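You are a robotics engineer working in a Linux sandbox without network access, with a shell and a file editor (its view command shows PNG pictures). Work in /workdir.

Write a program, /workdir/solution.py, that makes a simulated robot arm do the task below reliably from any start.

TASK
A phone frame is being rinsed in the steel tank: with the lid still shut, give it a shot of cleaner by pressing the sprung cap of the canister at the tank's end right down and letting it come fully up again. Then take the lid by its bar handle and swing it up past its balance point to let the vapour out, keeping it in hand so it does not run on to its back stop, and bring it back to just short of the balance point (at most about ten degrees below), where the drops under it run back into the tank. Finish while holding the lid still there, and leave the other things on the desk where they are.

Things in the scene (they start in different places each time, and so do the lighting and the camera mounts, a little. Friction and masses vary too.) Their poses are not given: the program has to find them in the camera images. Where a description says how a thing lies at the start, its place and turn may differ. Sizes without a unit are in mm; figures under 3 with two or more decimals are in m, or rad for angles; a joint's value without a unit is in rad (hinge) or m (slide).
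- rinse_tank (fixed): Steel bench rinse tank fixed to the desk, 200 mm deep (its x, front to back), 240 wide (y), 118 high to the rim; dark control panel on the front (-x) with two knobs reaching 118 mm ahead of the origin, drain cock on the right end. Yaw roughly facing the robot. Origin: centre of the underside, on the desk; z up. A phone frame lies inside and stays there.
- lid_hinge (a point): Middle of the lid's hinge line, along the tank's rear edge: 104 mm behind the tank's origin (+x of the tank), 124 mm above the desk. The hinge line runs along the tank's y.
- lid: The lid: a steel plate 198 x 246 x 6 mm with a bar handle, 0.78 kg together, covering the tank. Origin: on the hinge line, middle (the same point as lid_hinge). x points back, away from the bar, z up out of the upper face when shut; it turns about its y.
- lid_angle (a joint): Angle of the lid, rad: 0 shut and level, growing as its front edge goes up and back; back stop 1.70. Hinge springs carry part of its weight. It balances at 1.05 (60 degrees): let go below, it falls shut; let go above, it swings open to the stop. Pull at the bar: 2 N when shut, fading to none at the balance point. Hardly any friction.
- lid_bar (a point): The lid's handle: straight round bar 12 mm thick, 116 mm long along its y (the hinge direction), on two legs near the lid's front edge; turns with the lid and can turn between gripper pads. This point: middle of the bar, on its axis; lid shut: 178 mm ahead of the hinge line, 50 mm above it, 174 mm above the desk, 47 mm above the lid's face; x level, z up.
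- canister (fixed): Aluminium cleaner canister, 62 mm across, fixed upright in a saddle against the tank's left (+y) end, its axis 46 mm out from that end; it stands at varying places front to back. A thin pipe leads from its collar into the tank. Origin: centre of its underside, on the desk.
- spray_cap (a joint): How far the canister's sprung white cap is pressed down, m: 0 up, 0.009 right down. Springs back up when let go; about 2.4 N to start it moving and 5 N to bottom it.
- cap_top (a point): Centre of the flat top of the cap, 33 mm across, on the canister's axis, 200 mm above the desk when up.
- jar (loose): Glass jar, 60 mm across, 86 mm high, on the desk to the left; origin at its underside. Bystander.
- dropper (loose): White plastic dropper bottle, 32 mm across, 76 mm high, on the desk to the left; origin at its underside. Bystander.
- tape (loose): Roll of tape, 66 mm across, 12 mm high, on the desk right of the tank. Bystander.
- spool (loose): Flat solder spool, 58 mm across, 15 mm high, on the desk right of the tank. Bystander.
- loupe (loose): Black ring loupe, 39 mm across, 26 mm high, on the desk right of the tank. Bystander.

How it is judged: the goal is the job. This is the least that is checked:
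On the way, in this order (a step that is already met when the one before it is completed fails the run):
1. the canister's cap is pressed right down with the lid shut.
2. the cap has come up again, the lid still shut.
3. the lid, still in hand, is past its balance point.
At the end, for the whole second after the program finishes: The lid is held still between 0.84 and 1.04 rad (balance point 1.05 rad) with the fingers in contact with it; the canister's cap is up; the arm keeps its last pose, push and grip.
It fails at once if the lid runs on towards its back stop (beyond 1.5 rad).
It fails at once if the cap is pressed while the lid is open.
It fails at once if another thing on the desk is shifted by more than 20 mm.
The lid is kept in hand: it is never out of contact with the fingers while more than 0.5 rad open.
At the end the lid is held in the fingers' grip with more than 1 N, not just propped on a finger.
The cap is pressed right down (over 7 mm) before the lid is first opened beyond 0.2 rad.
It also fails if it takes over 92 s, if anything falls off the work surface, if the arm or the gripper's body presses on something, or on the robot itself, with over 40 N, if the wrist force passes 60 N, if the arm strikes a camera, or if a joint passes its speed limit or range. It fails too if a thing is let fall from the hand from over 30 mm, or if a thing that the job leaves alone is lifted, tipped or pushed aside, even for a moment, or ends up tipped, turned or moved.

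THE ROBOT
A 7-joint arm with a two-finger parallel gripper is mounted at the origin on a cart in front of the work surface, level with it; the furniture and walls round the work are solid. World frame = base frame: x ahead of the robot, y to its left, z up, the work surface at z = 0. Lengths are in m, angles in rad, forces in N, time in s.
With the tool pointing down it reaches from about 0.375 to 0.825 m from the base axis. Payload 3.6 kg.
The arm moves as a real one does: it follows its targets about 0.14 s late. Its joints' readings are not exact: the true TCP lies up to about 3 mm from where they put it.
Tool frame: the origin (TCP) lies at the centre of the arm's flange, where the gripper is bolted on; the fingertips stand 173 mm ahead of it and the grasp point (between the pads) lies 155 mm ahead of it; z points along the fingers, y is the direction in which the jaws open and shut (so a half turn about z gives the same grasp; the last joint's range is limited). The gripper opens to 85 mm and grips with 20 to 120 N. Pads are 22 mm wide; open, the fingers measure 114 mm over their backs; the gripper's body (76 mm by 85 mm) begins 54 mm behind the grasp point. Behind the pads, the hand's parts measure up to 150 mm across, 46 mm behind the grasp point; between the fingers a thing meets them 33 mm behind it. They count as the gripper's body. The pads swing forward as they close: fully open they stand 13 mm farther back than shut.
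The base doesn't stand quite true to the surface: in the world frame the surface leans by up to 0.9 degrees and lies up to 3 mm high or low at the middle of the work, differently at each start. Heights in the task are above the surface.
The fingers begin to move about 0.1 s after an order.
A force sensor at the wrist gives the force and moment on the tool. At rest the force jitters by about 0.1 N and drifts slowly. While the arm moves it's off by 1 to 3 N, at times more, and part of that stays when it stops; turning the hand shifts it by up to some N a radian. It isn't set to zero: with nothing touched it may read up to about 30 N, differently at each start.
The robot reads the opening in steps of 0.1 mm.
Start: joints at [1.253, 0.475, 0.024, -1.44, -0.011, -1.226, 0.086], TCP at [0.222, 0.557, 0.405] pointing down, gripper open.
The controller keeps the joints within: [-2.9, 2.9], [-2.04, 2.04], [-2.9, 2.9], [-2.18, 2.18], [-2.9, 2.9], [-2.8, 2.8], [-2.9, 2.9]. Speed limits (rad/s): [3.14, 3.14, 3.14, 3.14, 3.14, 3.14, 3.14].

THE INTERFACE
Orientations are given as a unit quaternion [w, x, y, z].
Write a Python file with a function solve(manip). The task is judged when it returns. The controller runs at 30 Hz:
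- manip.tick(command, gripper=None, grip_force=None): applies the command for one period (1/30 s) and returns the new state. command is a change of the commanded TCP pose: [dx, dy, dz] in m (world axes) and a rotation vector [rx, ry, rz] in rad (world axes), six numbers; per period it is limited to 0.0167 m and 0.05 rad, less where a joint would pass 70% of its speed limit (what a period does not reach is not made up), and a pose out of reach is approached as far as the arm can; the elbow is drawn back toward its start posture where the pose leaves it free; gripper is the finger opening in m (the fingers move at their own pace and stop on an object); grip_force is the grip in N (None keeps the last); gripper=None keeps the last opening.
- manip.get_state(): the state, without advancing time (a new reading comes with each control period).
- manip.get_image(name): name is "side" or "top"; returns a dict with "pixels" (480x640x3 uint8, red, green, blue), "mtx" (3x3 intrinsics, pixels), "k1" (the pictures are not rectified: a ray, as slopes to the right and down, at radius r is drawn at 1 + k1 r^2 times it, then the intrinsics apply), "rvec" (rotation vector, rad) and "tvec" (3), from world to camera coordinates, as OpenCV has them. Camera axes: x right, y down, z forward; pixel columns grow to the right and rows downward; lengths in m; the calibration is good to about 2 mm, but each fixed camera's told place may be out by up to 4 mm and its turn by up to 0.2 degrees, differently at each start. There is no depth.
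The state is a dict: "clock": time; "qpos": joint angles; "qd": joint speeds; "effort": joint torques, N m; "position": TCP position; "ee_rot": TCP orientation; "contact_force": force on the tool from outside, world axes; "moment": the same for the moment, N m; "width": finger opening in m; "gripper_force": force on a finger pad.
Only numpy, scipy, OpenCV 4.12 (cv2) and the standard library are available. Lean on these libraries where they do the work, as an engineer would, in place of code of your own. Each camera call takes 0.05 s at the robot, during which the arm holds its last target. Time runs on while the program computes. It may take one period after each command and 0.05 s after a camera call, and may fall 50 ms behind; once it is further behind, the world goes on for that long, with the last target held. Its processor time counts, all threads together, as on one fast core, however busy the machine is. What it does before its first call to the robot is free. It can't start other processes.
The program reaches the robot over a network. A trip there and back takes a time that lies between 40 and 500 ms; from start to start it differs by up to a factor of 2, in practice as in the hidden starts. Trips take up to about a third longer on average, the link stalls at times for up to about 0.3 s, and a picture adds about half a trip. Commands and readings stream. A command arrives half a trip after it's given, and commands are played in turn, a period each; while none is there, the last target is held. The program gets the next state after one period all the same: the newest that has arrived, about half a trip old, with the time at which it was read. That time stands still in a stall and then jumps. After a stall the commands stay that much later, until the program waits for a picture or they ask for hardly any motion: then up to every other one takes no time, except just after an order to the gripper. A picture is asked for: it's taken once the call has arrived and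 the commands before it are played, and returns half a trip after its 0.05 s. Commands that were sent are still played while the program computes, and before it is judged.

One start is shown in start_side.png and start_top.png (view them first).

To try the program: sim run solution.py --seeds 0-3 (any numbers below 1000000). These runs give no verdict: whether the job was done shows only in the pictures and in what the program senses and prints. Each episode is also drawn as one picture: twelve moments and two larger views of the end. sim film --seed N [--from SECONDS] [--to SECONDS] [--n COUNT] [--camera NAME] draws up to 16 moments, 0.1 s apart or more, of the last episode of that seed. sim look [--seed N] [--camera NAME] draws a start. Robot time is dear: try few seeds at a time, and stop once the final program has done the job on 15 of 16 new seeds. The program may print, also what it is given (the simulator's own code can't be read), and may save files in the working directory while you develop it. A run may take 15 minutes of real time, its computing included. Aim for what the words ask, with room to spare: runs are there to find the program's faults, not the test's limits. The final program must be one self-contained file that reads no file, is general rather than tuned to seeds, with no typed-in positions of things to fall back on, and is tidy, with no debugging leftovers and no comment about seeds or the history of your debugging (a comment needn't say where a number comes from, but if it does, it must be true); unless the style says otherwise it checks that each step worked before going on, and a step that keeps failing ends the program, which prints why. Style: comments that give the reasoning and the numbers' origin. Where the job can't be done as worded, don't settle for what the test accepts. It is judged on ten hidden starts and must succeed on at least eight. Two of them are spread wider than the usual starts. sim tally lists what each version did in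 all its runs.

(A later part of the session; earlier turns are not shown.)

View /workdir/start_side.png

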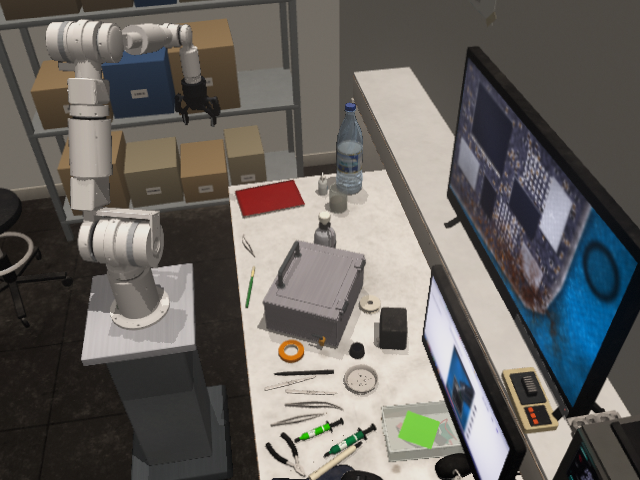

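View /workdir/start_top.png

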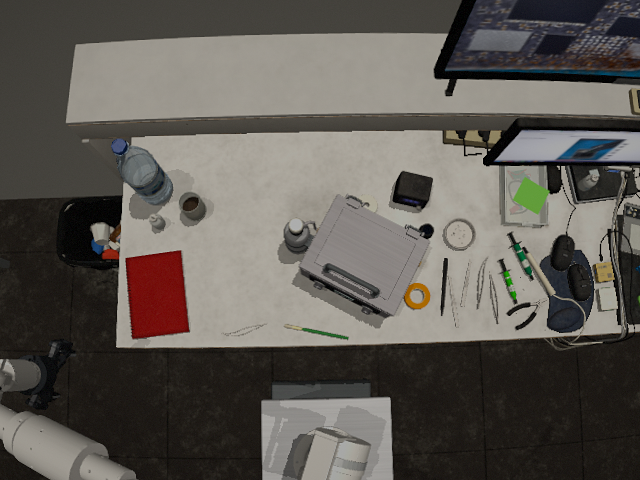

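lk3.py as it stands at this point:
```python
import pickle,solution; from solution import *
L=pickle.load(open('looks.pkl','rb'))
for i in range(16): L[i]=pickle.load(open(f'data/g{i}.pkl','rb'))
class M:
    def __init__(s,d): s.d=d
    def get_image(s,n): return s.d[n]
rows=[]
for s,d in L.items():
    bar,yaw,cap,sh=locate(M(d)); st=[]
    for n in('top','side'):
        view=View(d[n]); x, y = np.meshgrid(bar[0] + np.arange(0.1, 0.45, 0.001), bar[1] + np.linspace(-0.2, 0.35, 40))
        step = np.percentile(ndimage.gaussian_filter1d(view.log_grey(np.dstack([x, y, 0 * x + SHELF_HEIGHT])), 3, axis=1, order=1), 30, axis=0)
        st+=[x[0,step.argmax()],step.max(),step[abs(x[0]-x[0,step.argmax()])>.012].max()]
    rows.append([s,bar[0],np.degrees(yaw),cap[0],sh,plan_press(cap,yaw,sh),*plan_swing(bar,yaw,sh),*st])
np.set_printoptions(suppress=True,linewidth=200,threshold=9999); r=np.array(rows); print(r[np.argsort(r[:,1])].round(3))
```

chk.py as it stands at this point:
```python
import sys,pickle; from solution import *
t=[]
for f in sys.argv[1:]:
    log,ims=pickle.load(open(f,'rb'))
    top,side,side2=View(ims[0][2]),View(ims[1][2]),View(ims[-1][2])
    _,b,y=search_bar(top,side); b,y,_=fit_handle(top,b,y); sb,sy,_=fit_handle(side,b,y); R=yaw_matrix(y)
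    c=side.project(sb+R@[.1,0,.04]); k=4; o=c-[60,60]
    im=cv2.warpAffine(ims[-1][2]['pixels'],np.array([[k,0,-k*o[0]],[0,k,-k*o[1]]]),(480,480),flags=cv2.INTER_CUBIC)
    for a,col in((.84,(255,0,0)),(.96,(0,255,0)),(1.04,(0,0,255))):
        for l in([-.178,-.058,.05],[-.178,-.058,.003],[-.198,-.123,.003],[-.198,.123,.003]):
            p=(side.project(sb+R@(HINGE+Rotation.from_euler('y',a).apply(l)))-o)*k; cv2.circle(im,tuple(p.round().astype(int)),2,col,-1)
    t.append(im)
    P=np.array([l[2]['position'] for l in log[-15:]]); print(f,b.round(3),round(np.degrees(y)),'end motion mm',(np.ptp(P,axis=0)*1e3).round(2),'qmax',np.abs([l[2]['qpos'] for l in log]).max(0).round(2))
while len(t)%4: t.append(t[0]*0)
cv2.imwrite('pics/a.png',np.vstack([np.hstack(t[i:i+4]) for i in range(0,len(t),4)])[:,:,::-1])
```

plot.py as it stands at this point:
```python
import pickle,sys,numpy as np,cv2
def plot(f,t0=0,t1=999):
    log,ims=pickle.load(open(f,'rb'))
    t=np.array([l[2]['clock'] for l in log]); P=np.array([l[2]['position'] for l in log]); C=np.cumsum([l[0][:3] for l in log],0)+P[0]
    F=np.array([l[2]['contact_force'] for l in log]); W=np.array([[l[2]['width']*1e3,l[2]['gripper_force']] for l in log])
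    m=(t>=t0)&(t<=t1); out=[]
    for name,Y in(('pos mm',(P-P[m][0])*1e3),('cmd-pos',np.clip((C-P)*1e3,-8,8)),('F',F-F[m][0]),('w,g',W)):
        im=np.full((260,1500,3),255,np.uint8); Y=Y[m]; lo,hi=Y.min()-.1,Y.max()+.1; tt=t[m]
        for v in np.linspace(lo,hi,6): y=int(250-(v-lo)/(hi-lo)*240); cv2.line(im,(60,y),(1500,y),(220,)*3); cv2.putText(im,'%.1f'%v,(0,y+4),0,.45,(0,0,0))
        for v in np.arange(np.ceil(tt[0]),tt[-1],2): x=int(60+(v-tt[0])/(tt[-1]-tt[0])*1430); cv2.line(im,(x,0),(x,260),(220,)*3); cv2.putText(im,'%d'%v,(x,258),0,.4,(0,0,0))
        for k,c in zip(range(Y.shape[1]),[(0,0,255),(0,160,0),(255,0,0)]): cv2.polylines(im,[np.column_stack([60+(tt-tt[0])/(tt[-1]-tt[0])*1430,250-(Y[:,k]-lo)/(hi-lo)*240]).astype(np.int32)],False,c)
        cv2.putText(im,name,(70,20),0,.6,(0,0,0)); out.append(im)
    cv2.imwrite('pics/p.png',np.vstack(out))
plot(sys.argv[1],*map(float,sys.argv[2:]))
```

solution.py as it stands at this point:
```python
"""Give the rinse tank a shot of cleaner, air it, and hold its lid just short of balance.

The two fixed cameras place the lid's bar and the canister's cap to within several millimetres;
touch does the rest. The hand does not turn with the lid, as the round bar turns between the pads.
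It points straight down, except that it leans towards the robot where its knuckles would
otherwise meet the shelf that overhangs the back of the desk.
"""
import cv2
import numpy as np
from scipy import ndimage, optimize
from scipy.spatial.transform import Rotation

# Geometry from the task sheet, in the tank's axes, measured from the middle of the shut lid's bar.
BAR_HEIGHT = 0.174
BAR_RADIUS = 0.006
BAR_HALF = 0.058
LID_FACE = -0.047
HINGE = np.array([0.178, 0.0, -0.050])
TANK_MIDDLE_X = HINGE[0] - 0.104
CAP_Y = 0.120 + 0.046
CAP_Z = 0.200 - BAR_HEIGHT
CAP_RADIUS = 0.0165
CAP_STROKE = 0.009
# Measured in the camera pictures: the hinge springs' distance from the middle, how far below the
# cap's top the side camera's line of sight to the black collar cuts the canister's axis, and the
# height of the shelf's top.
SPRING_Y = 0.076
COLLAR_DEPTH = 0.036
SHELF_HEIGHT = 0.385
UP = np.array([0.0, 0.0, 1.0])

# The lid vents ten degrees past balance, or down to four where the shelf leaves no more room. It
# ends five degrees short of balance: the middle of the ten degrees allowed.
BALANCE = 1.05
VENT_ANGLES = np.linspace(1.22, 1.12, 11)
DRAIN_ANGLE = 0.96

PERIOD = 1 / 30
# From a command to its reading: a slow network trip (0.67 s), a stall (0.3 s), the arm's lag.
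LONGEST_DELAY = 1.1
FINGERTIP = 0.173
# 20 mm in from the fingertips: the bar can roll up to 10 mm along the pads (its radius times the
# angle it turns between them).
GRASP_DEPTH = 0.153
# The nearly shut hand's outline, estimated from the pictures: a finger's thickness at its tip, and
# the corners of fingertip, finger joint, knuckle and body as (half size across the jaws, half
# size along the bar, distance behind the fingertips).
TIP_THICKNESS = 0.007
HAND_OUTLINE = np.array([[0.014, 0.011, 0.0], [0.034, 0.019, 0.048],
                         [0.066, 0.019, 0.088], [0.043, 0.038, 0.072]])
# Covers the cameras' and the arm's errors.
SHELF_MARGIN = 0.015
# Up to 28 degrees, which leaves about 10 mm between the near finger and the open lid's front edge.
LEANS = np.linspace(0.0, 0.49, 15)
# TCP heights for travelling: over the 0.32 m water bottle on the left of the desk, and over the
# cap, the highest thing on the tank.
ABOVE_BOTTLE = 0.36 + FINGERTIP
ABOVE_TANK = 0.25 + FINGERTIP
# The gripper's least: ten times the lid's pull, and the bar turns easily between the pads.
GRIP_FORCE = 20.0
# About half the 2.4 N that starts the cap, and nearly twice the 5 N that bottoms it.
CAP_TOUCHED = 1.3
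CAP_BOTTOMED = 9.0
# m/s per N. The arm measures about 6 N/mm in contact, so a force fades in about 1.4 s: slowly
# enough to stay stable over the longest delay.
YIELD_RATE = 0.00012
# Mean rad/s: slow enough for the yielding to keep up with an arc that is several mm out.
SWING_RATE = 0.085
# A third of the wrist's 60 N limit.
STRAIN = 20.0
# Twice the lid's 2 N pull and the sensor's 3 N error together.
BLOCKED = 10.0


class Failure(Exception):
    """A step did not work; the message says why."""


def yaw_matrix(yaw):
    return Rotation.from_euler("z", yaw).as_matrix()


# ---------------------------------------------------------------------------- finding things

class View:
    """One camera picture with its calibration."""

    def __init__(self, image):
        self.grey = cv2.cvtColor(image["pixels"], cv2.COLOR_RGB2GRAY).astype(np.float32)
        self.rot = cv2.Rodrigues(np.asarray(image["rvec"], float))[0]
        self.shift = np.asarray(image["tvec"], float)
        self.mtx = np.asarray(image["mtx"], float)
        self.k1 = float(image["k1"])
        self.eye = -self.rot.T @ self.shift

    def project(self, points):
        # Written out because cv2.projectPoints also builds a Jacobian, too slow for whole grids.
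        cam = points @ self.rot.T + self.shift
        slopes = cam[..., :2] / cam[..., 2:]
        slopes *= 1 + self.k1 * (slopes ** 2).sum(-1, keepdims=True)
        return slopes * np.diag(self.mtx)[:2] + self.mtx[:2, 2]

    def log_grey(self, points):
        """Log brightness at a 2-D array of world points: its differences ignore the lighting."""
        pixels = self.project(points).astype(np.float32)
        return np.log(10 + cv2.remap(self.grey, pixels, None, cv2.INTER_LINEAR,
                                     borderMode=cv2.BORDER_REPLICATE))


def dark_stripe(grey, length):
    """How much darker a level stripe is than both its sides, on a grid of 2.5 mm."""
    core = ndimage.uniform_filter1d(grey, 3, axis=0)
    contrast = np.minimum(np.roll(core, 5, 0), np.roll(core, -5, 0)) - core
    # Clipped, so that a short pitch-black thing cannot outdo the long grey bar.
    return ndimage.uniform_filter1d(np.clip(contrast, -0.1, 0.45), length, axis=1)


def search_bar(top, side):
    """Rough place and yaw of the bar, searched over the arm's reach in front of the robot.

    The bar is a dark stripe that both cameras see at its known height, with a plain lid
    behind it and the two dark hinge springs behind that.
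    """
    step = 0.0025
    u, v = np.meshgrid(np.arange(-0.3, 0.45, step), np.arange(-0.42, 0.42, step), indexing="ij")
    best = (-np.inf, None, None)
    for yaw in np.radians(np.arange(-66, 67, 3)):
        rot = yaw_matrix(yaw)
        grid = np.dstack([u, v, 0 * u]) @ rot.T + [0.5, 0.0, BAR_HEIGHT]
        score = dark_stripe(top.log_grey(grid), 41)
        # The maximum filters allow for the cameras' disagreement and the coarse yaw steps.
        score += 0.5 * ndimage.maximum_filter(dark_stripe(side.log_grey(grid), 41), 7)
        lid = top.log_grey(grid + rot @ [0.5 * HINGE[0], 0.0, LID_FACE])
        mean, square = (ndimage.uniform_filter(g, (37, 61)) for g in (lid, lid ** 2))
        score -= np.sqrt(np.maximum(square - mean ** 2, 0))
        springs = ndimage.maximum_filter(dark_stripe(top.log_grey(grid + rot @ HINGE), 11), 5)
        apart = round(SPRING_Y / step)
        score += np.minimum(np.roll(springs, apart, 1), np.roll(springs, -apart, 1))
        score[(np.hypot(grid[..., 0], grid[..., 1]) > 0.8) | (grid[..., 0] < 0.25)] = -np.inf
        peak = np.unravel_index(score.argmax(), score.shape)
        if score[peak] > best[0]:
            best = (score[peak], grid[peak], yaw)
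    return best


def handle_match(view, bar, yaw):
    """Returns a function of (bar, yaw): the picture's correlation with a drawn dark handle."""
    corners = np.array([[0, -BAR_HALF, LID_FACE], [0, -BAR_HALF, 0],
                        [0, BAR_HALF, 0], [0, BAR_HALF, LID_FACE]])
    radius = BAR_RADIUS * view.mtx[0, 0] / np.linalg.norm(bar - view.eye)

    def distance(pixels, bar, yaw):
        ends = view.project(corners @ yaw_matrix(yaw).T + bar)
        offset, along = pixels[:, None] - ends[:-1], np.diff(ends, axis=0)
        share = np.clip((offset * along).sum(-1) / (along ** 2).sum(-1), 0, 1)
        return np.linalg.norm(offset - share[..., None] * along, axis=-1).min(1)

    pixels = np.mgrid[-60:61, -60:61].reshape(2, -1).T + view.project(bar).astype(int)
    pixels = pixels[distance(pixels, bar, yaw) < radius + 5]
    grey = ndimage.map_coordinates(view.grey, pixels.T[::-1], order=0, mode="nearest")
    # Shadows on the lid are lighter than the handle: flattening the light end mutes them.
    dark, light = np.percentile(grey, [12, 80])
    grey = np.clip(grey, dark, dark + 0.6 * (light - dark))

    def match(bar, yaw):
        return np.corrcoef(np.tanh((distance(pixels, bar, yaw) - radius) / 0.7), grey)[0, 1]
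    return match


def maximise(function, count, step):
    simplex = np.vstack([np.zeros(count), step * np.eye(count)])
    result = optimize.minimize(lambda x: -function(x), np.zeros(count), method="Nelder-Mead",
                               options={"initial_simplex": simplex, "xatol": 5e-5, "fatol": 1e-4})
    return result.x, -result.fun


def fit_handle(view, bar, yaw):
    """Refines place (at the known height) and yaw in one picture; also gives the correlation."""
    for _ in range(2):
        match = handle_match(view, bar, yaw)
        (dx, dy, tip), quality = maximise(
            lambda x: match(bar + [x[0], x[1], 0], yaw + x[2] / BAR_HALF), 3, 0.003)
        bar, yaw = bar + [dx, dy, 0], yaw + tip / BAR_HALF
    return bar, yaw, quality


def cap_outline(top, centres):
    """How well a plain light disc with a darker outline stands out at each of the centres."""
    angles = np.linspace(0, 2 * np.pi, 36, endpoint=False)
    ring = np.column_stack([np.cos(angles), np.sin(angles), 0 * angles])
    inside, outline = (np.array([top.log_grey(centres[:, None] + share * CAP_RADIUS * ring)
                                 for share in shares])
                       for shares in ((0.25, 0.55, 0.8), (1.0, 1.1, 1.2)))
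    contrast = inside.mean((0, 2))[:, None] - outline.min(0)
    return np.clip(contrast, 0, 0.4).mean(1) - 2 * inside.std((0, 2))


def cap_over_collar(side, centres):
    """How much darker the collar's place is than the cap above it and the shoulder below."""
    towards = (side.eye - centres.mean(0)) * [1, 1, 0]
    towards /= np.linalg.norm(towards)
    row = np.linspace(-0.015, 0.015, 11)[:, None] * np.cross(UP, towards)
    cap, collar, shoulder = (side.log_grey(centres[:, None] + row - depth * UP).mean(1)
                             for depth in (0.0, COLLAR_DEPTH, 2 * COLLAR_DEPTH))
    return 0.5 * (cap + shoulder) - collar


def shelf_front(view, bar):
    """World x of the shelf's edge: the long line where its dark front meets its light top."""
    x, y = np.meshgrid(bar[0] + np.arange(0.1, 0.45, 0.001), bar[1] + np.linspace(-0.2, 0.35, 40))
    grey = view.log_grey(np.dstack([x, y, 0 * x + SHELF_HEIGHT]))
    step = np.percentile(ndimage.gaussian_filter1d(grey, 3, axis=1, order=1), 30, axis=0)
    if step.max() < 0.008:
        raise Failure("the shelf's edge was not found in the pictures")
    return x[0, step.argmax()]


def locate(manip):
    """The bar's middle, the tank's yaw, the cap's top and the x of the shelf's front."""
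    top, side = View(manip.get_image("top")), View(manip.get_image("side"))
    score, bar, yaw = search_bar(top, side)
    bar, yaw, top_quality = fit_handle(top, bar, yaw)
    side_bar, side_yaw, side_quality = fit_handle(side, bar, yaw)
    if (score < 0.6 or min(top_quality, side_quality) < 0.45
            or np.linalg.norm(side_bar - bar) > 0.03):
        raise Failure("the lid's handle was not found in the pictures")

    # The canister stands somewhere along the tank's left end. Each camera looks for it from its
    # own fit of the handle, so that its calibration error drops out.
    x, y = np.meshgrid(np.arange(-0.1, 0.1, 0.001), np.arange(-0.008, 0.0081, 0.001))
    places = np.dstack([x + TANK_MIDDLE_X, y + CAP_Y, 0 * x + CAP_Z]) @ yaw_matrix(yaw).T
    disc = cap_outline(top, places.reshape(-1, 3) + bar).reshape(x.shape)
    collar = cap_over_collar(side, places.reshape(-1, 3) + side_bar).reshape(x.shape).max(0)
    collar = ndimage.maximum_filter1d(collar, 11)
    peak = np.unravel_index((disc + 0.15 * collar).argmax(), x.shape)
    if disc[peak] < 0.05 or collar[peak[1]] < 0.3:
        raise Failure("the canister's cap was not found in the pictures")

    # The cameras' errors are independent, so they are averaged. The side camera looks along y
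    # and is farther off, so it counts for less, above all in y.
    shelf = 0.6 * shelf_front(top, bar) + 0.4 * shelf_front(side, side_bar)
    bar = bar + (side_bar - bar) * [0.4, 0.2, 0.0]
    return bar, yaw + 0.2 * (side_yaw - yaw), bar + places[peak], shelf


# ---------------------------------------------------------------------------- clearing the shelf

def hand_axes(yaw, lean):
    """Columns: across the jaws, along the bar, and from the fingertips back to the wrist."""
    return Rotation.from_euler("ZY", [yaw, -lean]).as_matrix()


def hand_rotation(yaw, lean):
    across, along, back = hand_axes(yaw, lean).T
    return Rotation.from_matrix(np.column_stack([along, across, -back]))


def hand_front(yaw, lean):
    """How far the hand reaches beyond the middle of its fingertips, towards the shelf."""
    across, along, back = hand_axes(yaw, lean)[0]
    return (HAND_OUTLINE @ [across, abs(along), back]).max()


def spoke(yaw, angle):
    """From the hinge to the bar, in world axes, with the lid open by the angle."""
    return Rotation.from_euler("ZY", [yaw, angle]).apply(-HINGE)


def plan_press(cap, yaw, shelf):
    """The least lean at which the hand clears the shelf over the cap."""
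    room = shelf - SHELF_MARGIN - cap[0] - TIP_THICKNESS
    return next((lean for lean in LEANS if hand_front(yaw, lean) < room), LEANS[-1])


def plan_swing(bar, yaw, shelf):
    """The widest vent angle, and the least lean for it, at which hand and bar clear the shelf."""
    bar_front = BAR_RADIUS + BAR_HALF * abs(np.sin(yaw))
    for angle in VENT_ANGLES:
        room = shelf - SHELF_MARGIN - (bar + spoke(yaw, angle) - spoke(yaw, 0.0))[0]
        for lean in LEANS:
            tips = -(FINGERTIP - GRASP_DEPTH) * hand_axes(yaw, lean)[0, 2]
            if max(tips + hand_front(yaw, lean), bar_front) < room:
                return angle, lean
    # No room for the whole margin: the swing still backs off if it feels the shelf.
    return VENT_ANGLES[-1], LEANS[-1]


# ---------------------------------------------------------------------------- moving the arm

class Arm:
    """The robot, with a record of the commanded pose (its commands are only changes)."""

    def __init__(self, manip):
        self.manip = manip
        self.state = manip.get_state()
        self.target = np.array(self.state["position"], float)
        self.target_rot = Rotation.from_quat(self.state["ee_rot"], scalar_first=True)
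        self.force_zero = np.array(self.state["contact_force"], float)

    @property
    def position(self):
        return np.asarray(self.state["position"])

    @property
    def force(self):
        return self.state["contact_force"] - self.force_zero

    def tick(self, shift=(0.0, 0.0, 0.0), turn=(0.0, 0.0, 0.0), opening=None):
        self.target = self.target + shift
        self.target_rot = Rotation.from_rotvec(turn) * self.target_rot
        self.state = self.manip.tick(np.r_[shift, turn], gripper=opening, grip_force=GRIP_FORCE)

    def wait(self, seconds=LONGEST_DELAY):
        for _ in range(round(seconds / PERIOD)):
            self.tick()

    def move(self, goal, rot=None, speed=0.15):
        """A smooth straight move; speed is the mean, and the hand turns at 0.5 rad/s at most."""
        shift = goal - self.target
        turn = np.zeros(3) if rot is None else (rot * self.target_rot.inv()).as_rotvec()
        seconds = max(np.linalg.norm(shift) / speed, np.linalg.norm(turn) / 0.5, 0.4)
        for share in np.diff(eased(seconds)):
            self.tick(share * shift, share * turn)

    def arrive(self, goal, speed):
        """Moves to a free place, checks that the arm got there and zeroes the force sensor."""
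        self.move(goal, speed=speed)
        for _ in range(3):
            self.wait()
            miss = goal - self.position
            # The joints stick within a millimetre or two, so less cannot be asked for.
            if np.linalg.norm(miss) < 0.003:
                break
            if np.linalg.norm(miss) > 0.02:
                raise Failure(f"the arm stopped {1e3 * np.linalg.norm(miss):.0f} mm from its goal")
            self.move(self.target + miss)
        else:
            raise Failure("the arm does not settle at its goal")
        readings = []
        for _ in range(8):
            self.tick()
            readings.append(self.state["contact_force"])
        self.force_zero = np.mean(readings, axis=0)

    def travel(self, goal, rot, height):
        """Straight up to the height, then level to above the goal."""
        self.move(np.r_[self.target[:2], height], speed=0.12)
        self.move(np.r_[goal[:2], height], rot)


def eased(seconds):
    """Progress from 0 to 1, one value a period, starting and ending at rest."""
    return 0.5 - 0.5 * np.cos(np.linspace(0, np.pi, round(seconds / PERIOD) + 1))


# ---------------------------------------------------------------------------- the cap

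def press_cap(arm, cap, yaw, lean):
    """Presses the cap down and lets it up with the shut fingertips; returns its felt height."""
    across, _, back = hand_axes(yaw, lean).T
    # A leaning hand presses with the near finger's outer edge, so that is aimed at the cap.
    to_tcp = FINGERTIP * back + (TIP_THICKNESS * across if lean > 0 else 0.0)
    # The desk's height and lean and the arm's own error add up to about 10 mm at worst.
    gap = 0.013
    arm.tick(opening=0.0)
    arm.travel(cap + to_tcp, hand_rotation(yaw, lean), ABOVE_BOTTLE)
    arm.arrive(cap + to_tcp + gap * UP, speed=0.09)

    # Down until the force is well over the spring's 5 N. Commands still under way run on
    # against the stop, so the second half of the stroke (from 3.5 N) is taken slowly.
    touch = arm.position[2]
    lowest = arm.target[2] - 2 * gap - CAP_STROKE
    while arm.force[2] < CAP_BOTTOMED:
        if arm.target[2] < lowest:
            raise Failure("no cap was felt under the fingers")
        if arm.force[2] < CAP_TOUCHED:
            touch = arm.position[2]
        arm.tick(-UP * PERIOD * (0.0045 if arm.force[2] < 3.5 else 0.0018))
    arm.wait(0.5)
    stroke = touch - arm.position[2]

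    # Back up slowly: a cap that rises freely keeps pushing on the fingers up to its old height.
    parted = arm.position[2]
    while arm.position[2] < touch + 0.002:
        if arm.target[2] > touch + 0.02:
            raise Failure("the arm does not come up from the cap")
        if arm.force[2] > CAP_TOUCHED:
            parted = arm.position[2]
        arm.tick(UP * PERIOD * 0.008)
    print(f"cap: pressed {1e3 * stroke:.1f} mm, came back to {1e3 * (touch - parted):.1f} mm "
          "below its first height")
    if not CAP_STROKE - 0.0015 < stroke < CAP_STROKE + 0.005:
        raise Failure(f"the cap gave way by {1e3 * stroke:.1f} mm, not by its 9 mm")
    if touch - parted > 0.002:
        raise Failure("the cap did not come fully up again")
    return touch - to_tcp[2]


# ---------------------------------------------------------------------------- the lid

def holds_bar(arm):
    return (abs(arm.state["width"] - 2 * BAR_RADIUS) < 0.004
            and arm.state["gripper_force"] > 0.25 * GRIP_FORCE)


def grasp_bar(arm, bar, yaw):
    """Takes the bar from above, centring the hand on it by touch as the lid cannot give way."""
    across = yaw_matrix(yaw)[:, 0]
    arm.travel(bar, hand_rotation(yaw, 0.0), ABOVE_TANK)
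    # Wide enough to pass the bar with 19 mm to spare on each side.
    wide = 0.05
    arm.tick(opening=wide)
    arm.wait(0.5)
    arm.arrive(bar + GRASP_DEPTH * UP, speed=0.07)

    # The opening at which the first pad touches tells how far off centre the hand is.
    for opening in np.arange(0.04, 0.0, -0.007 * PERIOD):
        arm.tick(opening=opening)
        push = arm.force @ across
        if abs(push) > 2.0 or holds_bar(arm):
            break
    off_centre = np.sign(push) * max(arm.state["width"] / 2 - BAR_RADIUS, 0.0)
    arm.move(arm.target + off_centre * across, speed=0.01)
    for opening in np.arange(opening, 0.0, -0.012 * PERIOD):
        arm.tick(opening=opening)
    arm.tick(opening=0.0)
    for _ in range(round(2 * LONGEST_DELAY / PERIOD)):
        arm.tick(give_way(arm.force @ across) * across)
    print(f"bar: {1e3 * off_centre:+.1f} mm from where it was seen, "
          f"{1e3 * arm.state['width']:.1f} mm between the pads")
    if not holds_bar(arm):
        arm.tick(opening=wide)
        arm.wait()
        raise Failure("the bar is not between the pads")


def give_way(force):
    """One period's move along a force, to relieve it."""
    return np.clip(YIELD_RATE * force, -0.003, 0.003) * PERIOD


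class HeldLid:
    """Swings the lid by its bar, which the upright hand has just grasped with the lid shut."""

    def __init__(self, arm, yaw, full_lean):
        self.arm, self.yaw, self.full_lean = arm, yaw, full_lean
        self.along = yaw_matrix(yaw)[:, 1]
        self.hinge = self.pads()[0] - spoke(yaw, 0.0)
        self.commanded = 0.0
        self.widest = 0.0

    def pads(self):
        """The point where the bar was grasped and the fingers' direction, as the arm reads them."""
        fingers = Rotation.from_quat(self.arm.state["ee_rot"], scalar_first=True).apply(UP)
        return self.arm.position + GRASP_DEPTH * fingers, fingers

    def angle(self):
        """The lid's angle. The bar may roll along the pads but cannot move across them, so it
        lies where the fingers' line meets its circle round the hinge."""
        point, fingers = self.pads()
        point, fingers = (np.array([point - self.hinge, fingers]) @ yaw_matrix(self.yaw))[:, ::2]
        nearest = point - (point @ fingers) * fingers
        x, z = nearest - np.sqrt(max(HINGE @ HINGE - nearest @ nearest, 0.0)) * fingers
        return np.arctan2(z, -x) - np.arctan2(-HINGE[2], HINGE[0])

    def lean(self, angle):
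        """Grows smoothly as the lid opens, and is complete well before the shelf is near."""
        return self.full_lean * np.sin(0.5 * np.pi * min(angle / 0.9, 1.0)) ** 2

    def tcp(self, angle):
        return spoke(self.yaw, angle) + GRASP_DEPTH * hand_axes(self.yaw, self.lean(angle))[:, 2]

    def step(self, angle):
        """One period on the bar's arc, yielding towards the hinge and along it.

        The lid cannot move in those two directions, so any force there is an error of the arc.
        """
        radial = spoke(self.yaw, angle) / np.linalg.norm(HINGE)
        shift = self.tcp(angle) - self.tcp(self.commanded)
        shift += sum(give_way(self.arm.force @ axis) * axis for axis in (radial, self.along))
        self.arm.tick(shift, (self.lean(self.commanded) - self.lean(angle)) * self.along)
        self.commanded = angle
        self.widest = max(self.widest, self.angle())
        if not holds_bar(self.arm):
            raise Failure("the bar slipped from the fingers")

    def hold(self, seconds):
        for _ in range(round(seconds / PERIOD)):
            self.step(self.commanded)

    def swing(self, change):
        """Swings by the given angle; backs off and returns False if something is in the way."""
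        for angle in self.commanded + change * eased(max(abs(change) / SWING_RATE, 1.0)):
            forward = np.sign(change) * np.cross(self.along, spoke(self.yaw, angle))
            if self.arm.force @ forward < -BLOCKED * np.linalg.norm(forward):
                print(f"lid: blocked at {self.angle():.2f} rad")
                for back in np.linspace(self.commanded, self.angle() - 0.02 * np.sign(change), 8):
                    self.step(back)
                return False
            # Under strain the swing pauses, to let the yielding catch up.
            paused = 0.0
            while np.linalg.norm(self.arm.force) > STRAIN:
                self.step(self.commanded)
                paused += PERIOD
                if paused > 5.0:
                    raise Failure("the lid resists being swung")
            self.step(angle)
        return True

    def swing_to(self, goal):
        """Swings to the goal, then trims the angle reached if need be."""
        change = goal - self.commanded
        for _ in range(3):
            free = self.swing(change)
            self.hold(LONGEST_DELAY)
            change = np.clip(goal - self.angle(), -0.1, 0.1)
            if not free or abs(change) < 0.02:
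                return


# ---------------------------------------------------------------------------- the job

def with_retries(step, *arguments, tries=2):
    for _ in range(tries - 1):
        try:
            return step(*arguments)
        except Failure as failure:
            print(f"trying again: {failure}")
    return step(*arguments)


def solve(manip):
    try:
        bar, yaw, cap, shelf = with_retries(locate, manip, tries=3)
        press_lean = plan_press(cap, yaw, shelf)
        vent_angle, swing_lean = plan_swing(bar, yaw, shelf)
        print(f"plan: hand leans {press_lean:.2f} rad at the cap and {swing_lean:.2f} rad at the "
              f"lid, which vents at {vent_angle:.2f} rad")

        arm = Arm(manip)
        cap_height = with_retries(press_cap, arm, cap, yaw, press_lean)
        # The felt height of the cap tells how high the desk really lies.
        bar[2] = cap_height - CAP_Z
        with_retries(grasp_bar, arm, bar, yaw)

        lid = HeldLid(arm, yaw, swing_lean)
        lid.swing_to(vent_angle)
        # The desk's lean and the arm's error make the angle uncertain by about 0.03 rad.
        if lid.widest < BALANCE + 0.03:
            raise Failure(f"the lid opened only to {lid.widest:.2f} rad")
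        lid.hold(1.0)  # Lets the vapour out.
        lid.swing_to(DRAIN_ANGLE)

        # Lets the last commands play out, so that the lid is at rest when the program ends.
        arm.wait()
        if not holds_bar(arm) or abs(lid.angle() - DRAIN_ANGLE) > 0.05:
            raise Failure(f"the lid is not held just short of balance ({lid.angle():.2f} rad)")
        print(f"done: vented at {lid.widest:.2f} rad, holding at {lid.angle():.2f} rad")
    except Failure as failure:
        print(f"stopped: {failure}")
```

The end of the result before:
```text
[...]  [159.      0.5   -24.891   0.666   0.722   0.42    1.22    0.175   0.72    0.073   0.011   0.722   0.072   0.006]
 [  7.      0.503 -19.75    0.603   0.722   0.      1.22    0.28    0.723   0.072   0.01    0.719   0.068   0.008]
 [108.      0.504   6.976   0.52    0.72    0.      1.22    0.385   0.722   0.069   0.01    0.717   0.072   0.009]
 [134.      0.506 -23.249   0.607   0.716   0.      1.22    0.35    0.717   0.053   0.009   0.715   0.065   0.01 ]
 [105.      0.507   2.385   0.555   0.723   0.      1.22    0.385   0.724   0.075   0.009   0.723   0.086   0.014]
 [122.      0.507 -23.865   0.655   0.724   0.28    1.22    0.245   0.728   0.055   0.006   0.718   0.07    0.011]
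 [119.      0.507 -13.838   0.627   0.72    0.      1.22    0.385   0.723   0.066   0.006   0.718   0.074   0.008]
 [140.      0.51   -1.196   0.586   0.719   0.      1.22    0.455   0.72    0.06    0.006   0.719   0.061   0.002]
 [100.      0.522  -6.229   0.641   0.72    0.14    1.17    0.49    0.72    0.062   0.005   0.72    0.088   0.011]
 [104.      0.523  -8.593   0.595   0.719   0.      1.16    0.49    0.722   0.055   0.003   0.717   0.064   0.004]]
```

```bash
cd /workdir; python3 - <<'E'
import pickle; from solution import *
L=pickle.load(open('looks.pkl','rb')); t=[]
np.set_printoptions(suppress=True,linewidth=250)
for s in(151,111,154,126):
    t.append(np.vstack([cv2.resize(L[s]['top']['pixels'][60:220,150:390],None,fx=2,fy=2),cv2.resize(L[s]['side']['pixels'][100:260,270:510],None,fx=2,fy=2)]))
    for n in('top','side'):
        x,y=np.meshgrid(np.arange(.66,.75,.003),np.linspace(-.1,.4,40)); g=View(L[s][n]).log_grey(np.dstack([x,y,0*x+.385])); print(s,n,(np.exp(np.median(g,0))-10).round().astype(int))
cv2.imwrite('pics/a.png',np.hstack(t)[:,:,::-1])
E
```

View /workdir/pics/a.png

```text
151 top [156 157 157 158 159 158 157 154 136 141 143 146 148 150 152 155 157 160 152 144 162 176 176 175 175 174 174 174 173 173]
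151 side [129 131 131 132 132 143 166 170 173 175 178 182 185 188 190 189 165 185 207 213 210 210 209 209 208 207 207 206 206 205]
111 top [114 113 113 112 115 114 113 115 120 123 124 126 128 130 132 134 136 125 126 143 158 159 158 158 157 157 157 156 156 156]
111 side [126 125 126 126 130 133 134 135 148 157 159 162 164 167 170 173 175 176 159 170 192 209 210 209 209 208 207 206 206 206]
154 top [124 123 130 135 152 153 154 129 120 122 124 127 129 131 134 136 138 139 123 135 155 165 164 163 163 163 163 162 161 161]
154 side [141 150 153 154 155 150 151 157 160 162 165 167 170 172 175 177 169 167 185 206 212 211 211 210 210 209 208 208 208 208]
126 top [159 159 159 159 159 158 159 161  73  58  62  65  67  70  72  75  77  78  80  86  90 145 152 151 151 150 150 150 150 150]
126 side [100 103 104 105 105 106 107 102  86  77  79  82  84  87  90  93  96  98 100 114 104 164 216 220 219 220 219 219 219 219]
```

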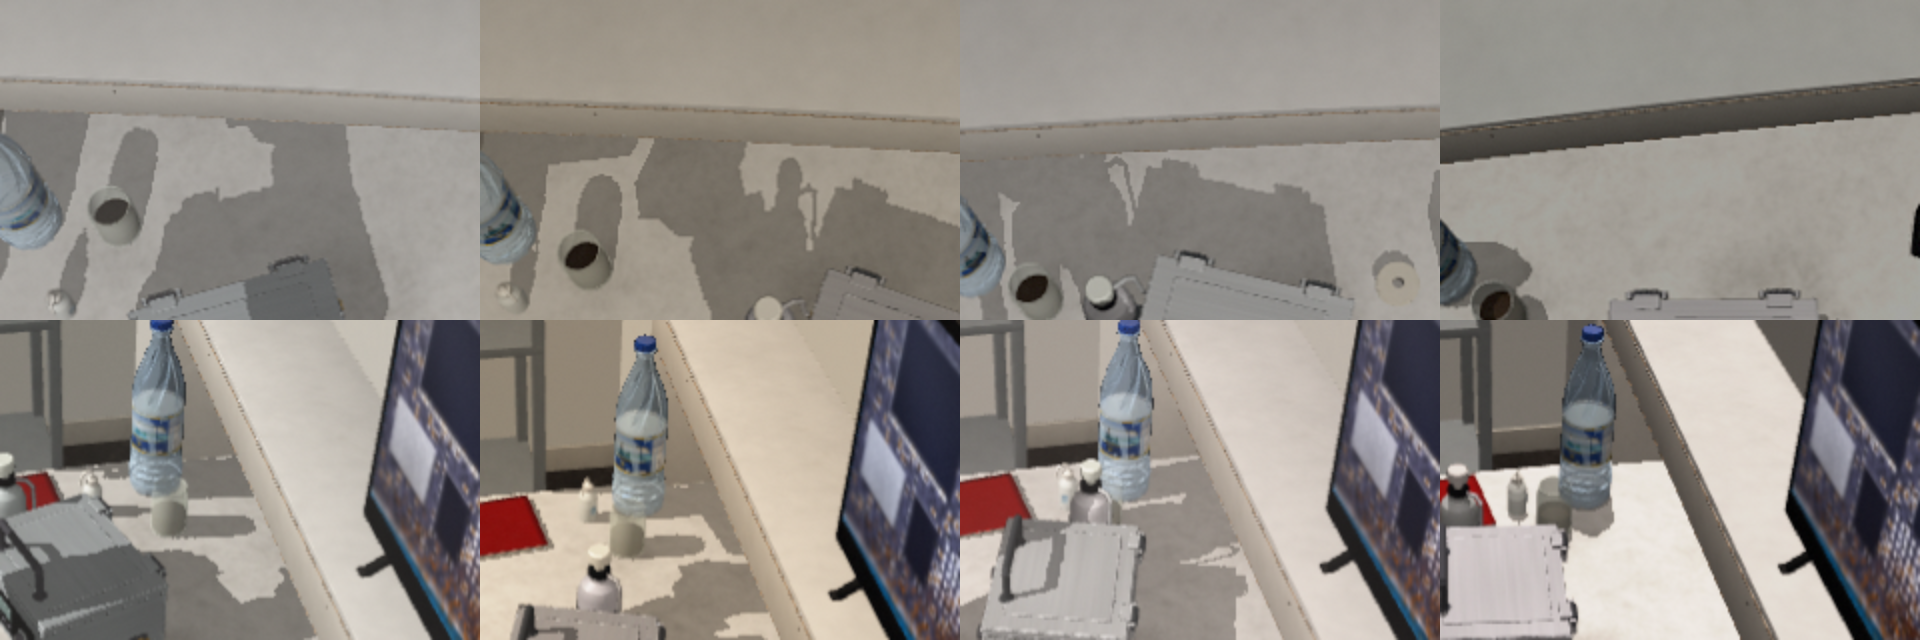

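```bash
cd /workdir; python3 - <<'E'
s=open('solution.py').read()
a=s[s.index("    if step.max() < 0.008:"):s.index("def locate(manip)")]
s=s.replace(a,'''    if step.max() < 0.006:
        raise Failure("the shelf's edge was not found in the pictures")
    # Over a shaded desk the front's lower edge is such a line too, about 40 mm nearer.
    lines, _ = signal.find_peaks(step[:step.argmax() + 60], height=0.4 * step.max())
    return x[0, max(lines, default=step.argmax())]


''').replace("import ndimage, optimize","import ndimage, optimize, signal")
open('solution.py','w').write(s)
E
python3 lk3.py | awk '{gsub(/[\[\]]/,""); print $5}' | sort | sed -n '1p;$p'
cat solution.py wrap.py > dev.py; for s in 23 159 100; do sim run dev.py --seeds $s; done; python3 chk.py logs/l[678].pkl; python3 plot.py logs/l6.pkl 9
```

View /workdir/pics/a.png

View /workdir/pics/p.png

```text
0.716
0.731
seed 23: ran (57.48 s, 1.57 s of it while the program computed)
  peaks (forces smoothed over 0.04 s; joint_speed as a share of its limit): {'wrist_N': 15.22, 'joint_speed': 0.18}
  printed:
    plan: hand leans 0.00 rad at the cap and 0.49 rad at the lid, which vents at 1.15 rad
    cap: pressed 9.4 mm, came back to 0.1 mm below its first height
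    bar: -0.0 mm from where it was seen, 11.3 mm between the pads
    done: vented at 1.15 rad, holding at 0.96 rad
    logs/l6.pkl
seed 23 drawn, picture: /workdir/pics/film_23_23.png
1 run
seed 159: ran (60.63 s, 1.54 s of it while the program computed)
  peaks (forces smoothed over 0.04 s; joint_speed as a share of its limit): {'wrist_N': 16.99, 'joint_speed': 0.15}
  printed:
    plan: hand leans 0.38 rad at the cap and 0.17 rad at the lid, which vents at 1.22 rad
    cap: pressed 9.6 mm, came back to -0.1 mm below its first height
    bar: +4.3 mm from where it was seen, 11.3 mm between the pads
    done: vented at 1.21 rad, holding at 0.95 rad
    logs/l7.pkl
seed 159 drawn, picture: /workdir/pics/film_24_159.png
1 run
seed 100: ran (58.73 s, 1.59 s of it while the program computed)
  peaks (forces smoothed over 0.04 s; joint_speed as a share of its limit): {'wrist_N': 13.14, 'joint_speed': 0.17}
  printed:
    plan: hand leans 0.10 rad at the cap and 0.49 rad at the lid, which vents at 1.19 rad
    cap: pressed 9.4 mm, came back to 0.6 mm below its first height
    bar: +1.6 mm from where it was seen, 11.3 mm between the pads
    done: vented at 1.18 rad, holding at 0.95 rad
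    logs/l8.pkl
seed 100 drawn, picture: /workdir/pics/film_25_100.png
1 run
logs/l6.pkl [0.531 0.059 0.174] -3 end motion mm [0.03 0.02 0.01] qmax [1.25 0.59 0.14 1.77 0.12 1.59 1.35]
logs/l7.pkl [0.493 0.095 0.174] -25 end motion mm [0.06 0.02 0.02] qmax [1.25 0.59 0.17 1.81 0.28 1.54 0.97]
logs/l8.pkl [0.523 0.114 0.174] -6 end motion mm [0.03 0.05 0.01] qmax [1.26 0.64 0.18 1.76 0.22 1.54 1.18]
```

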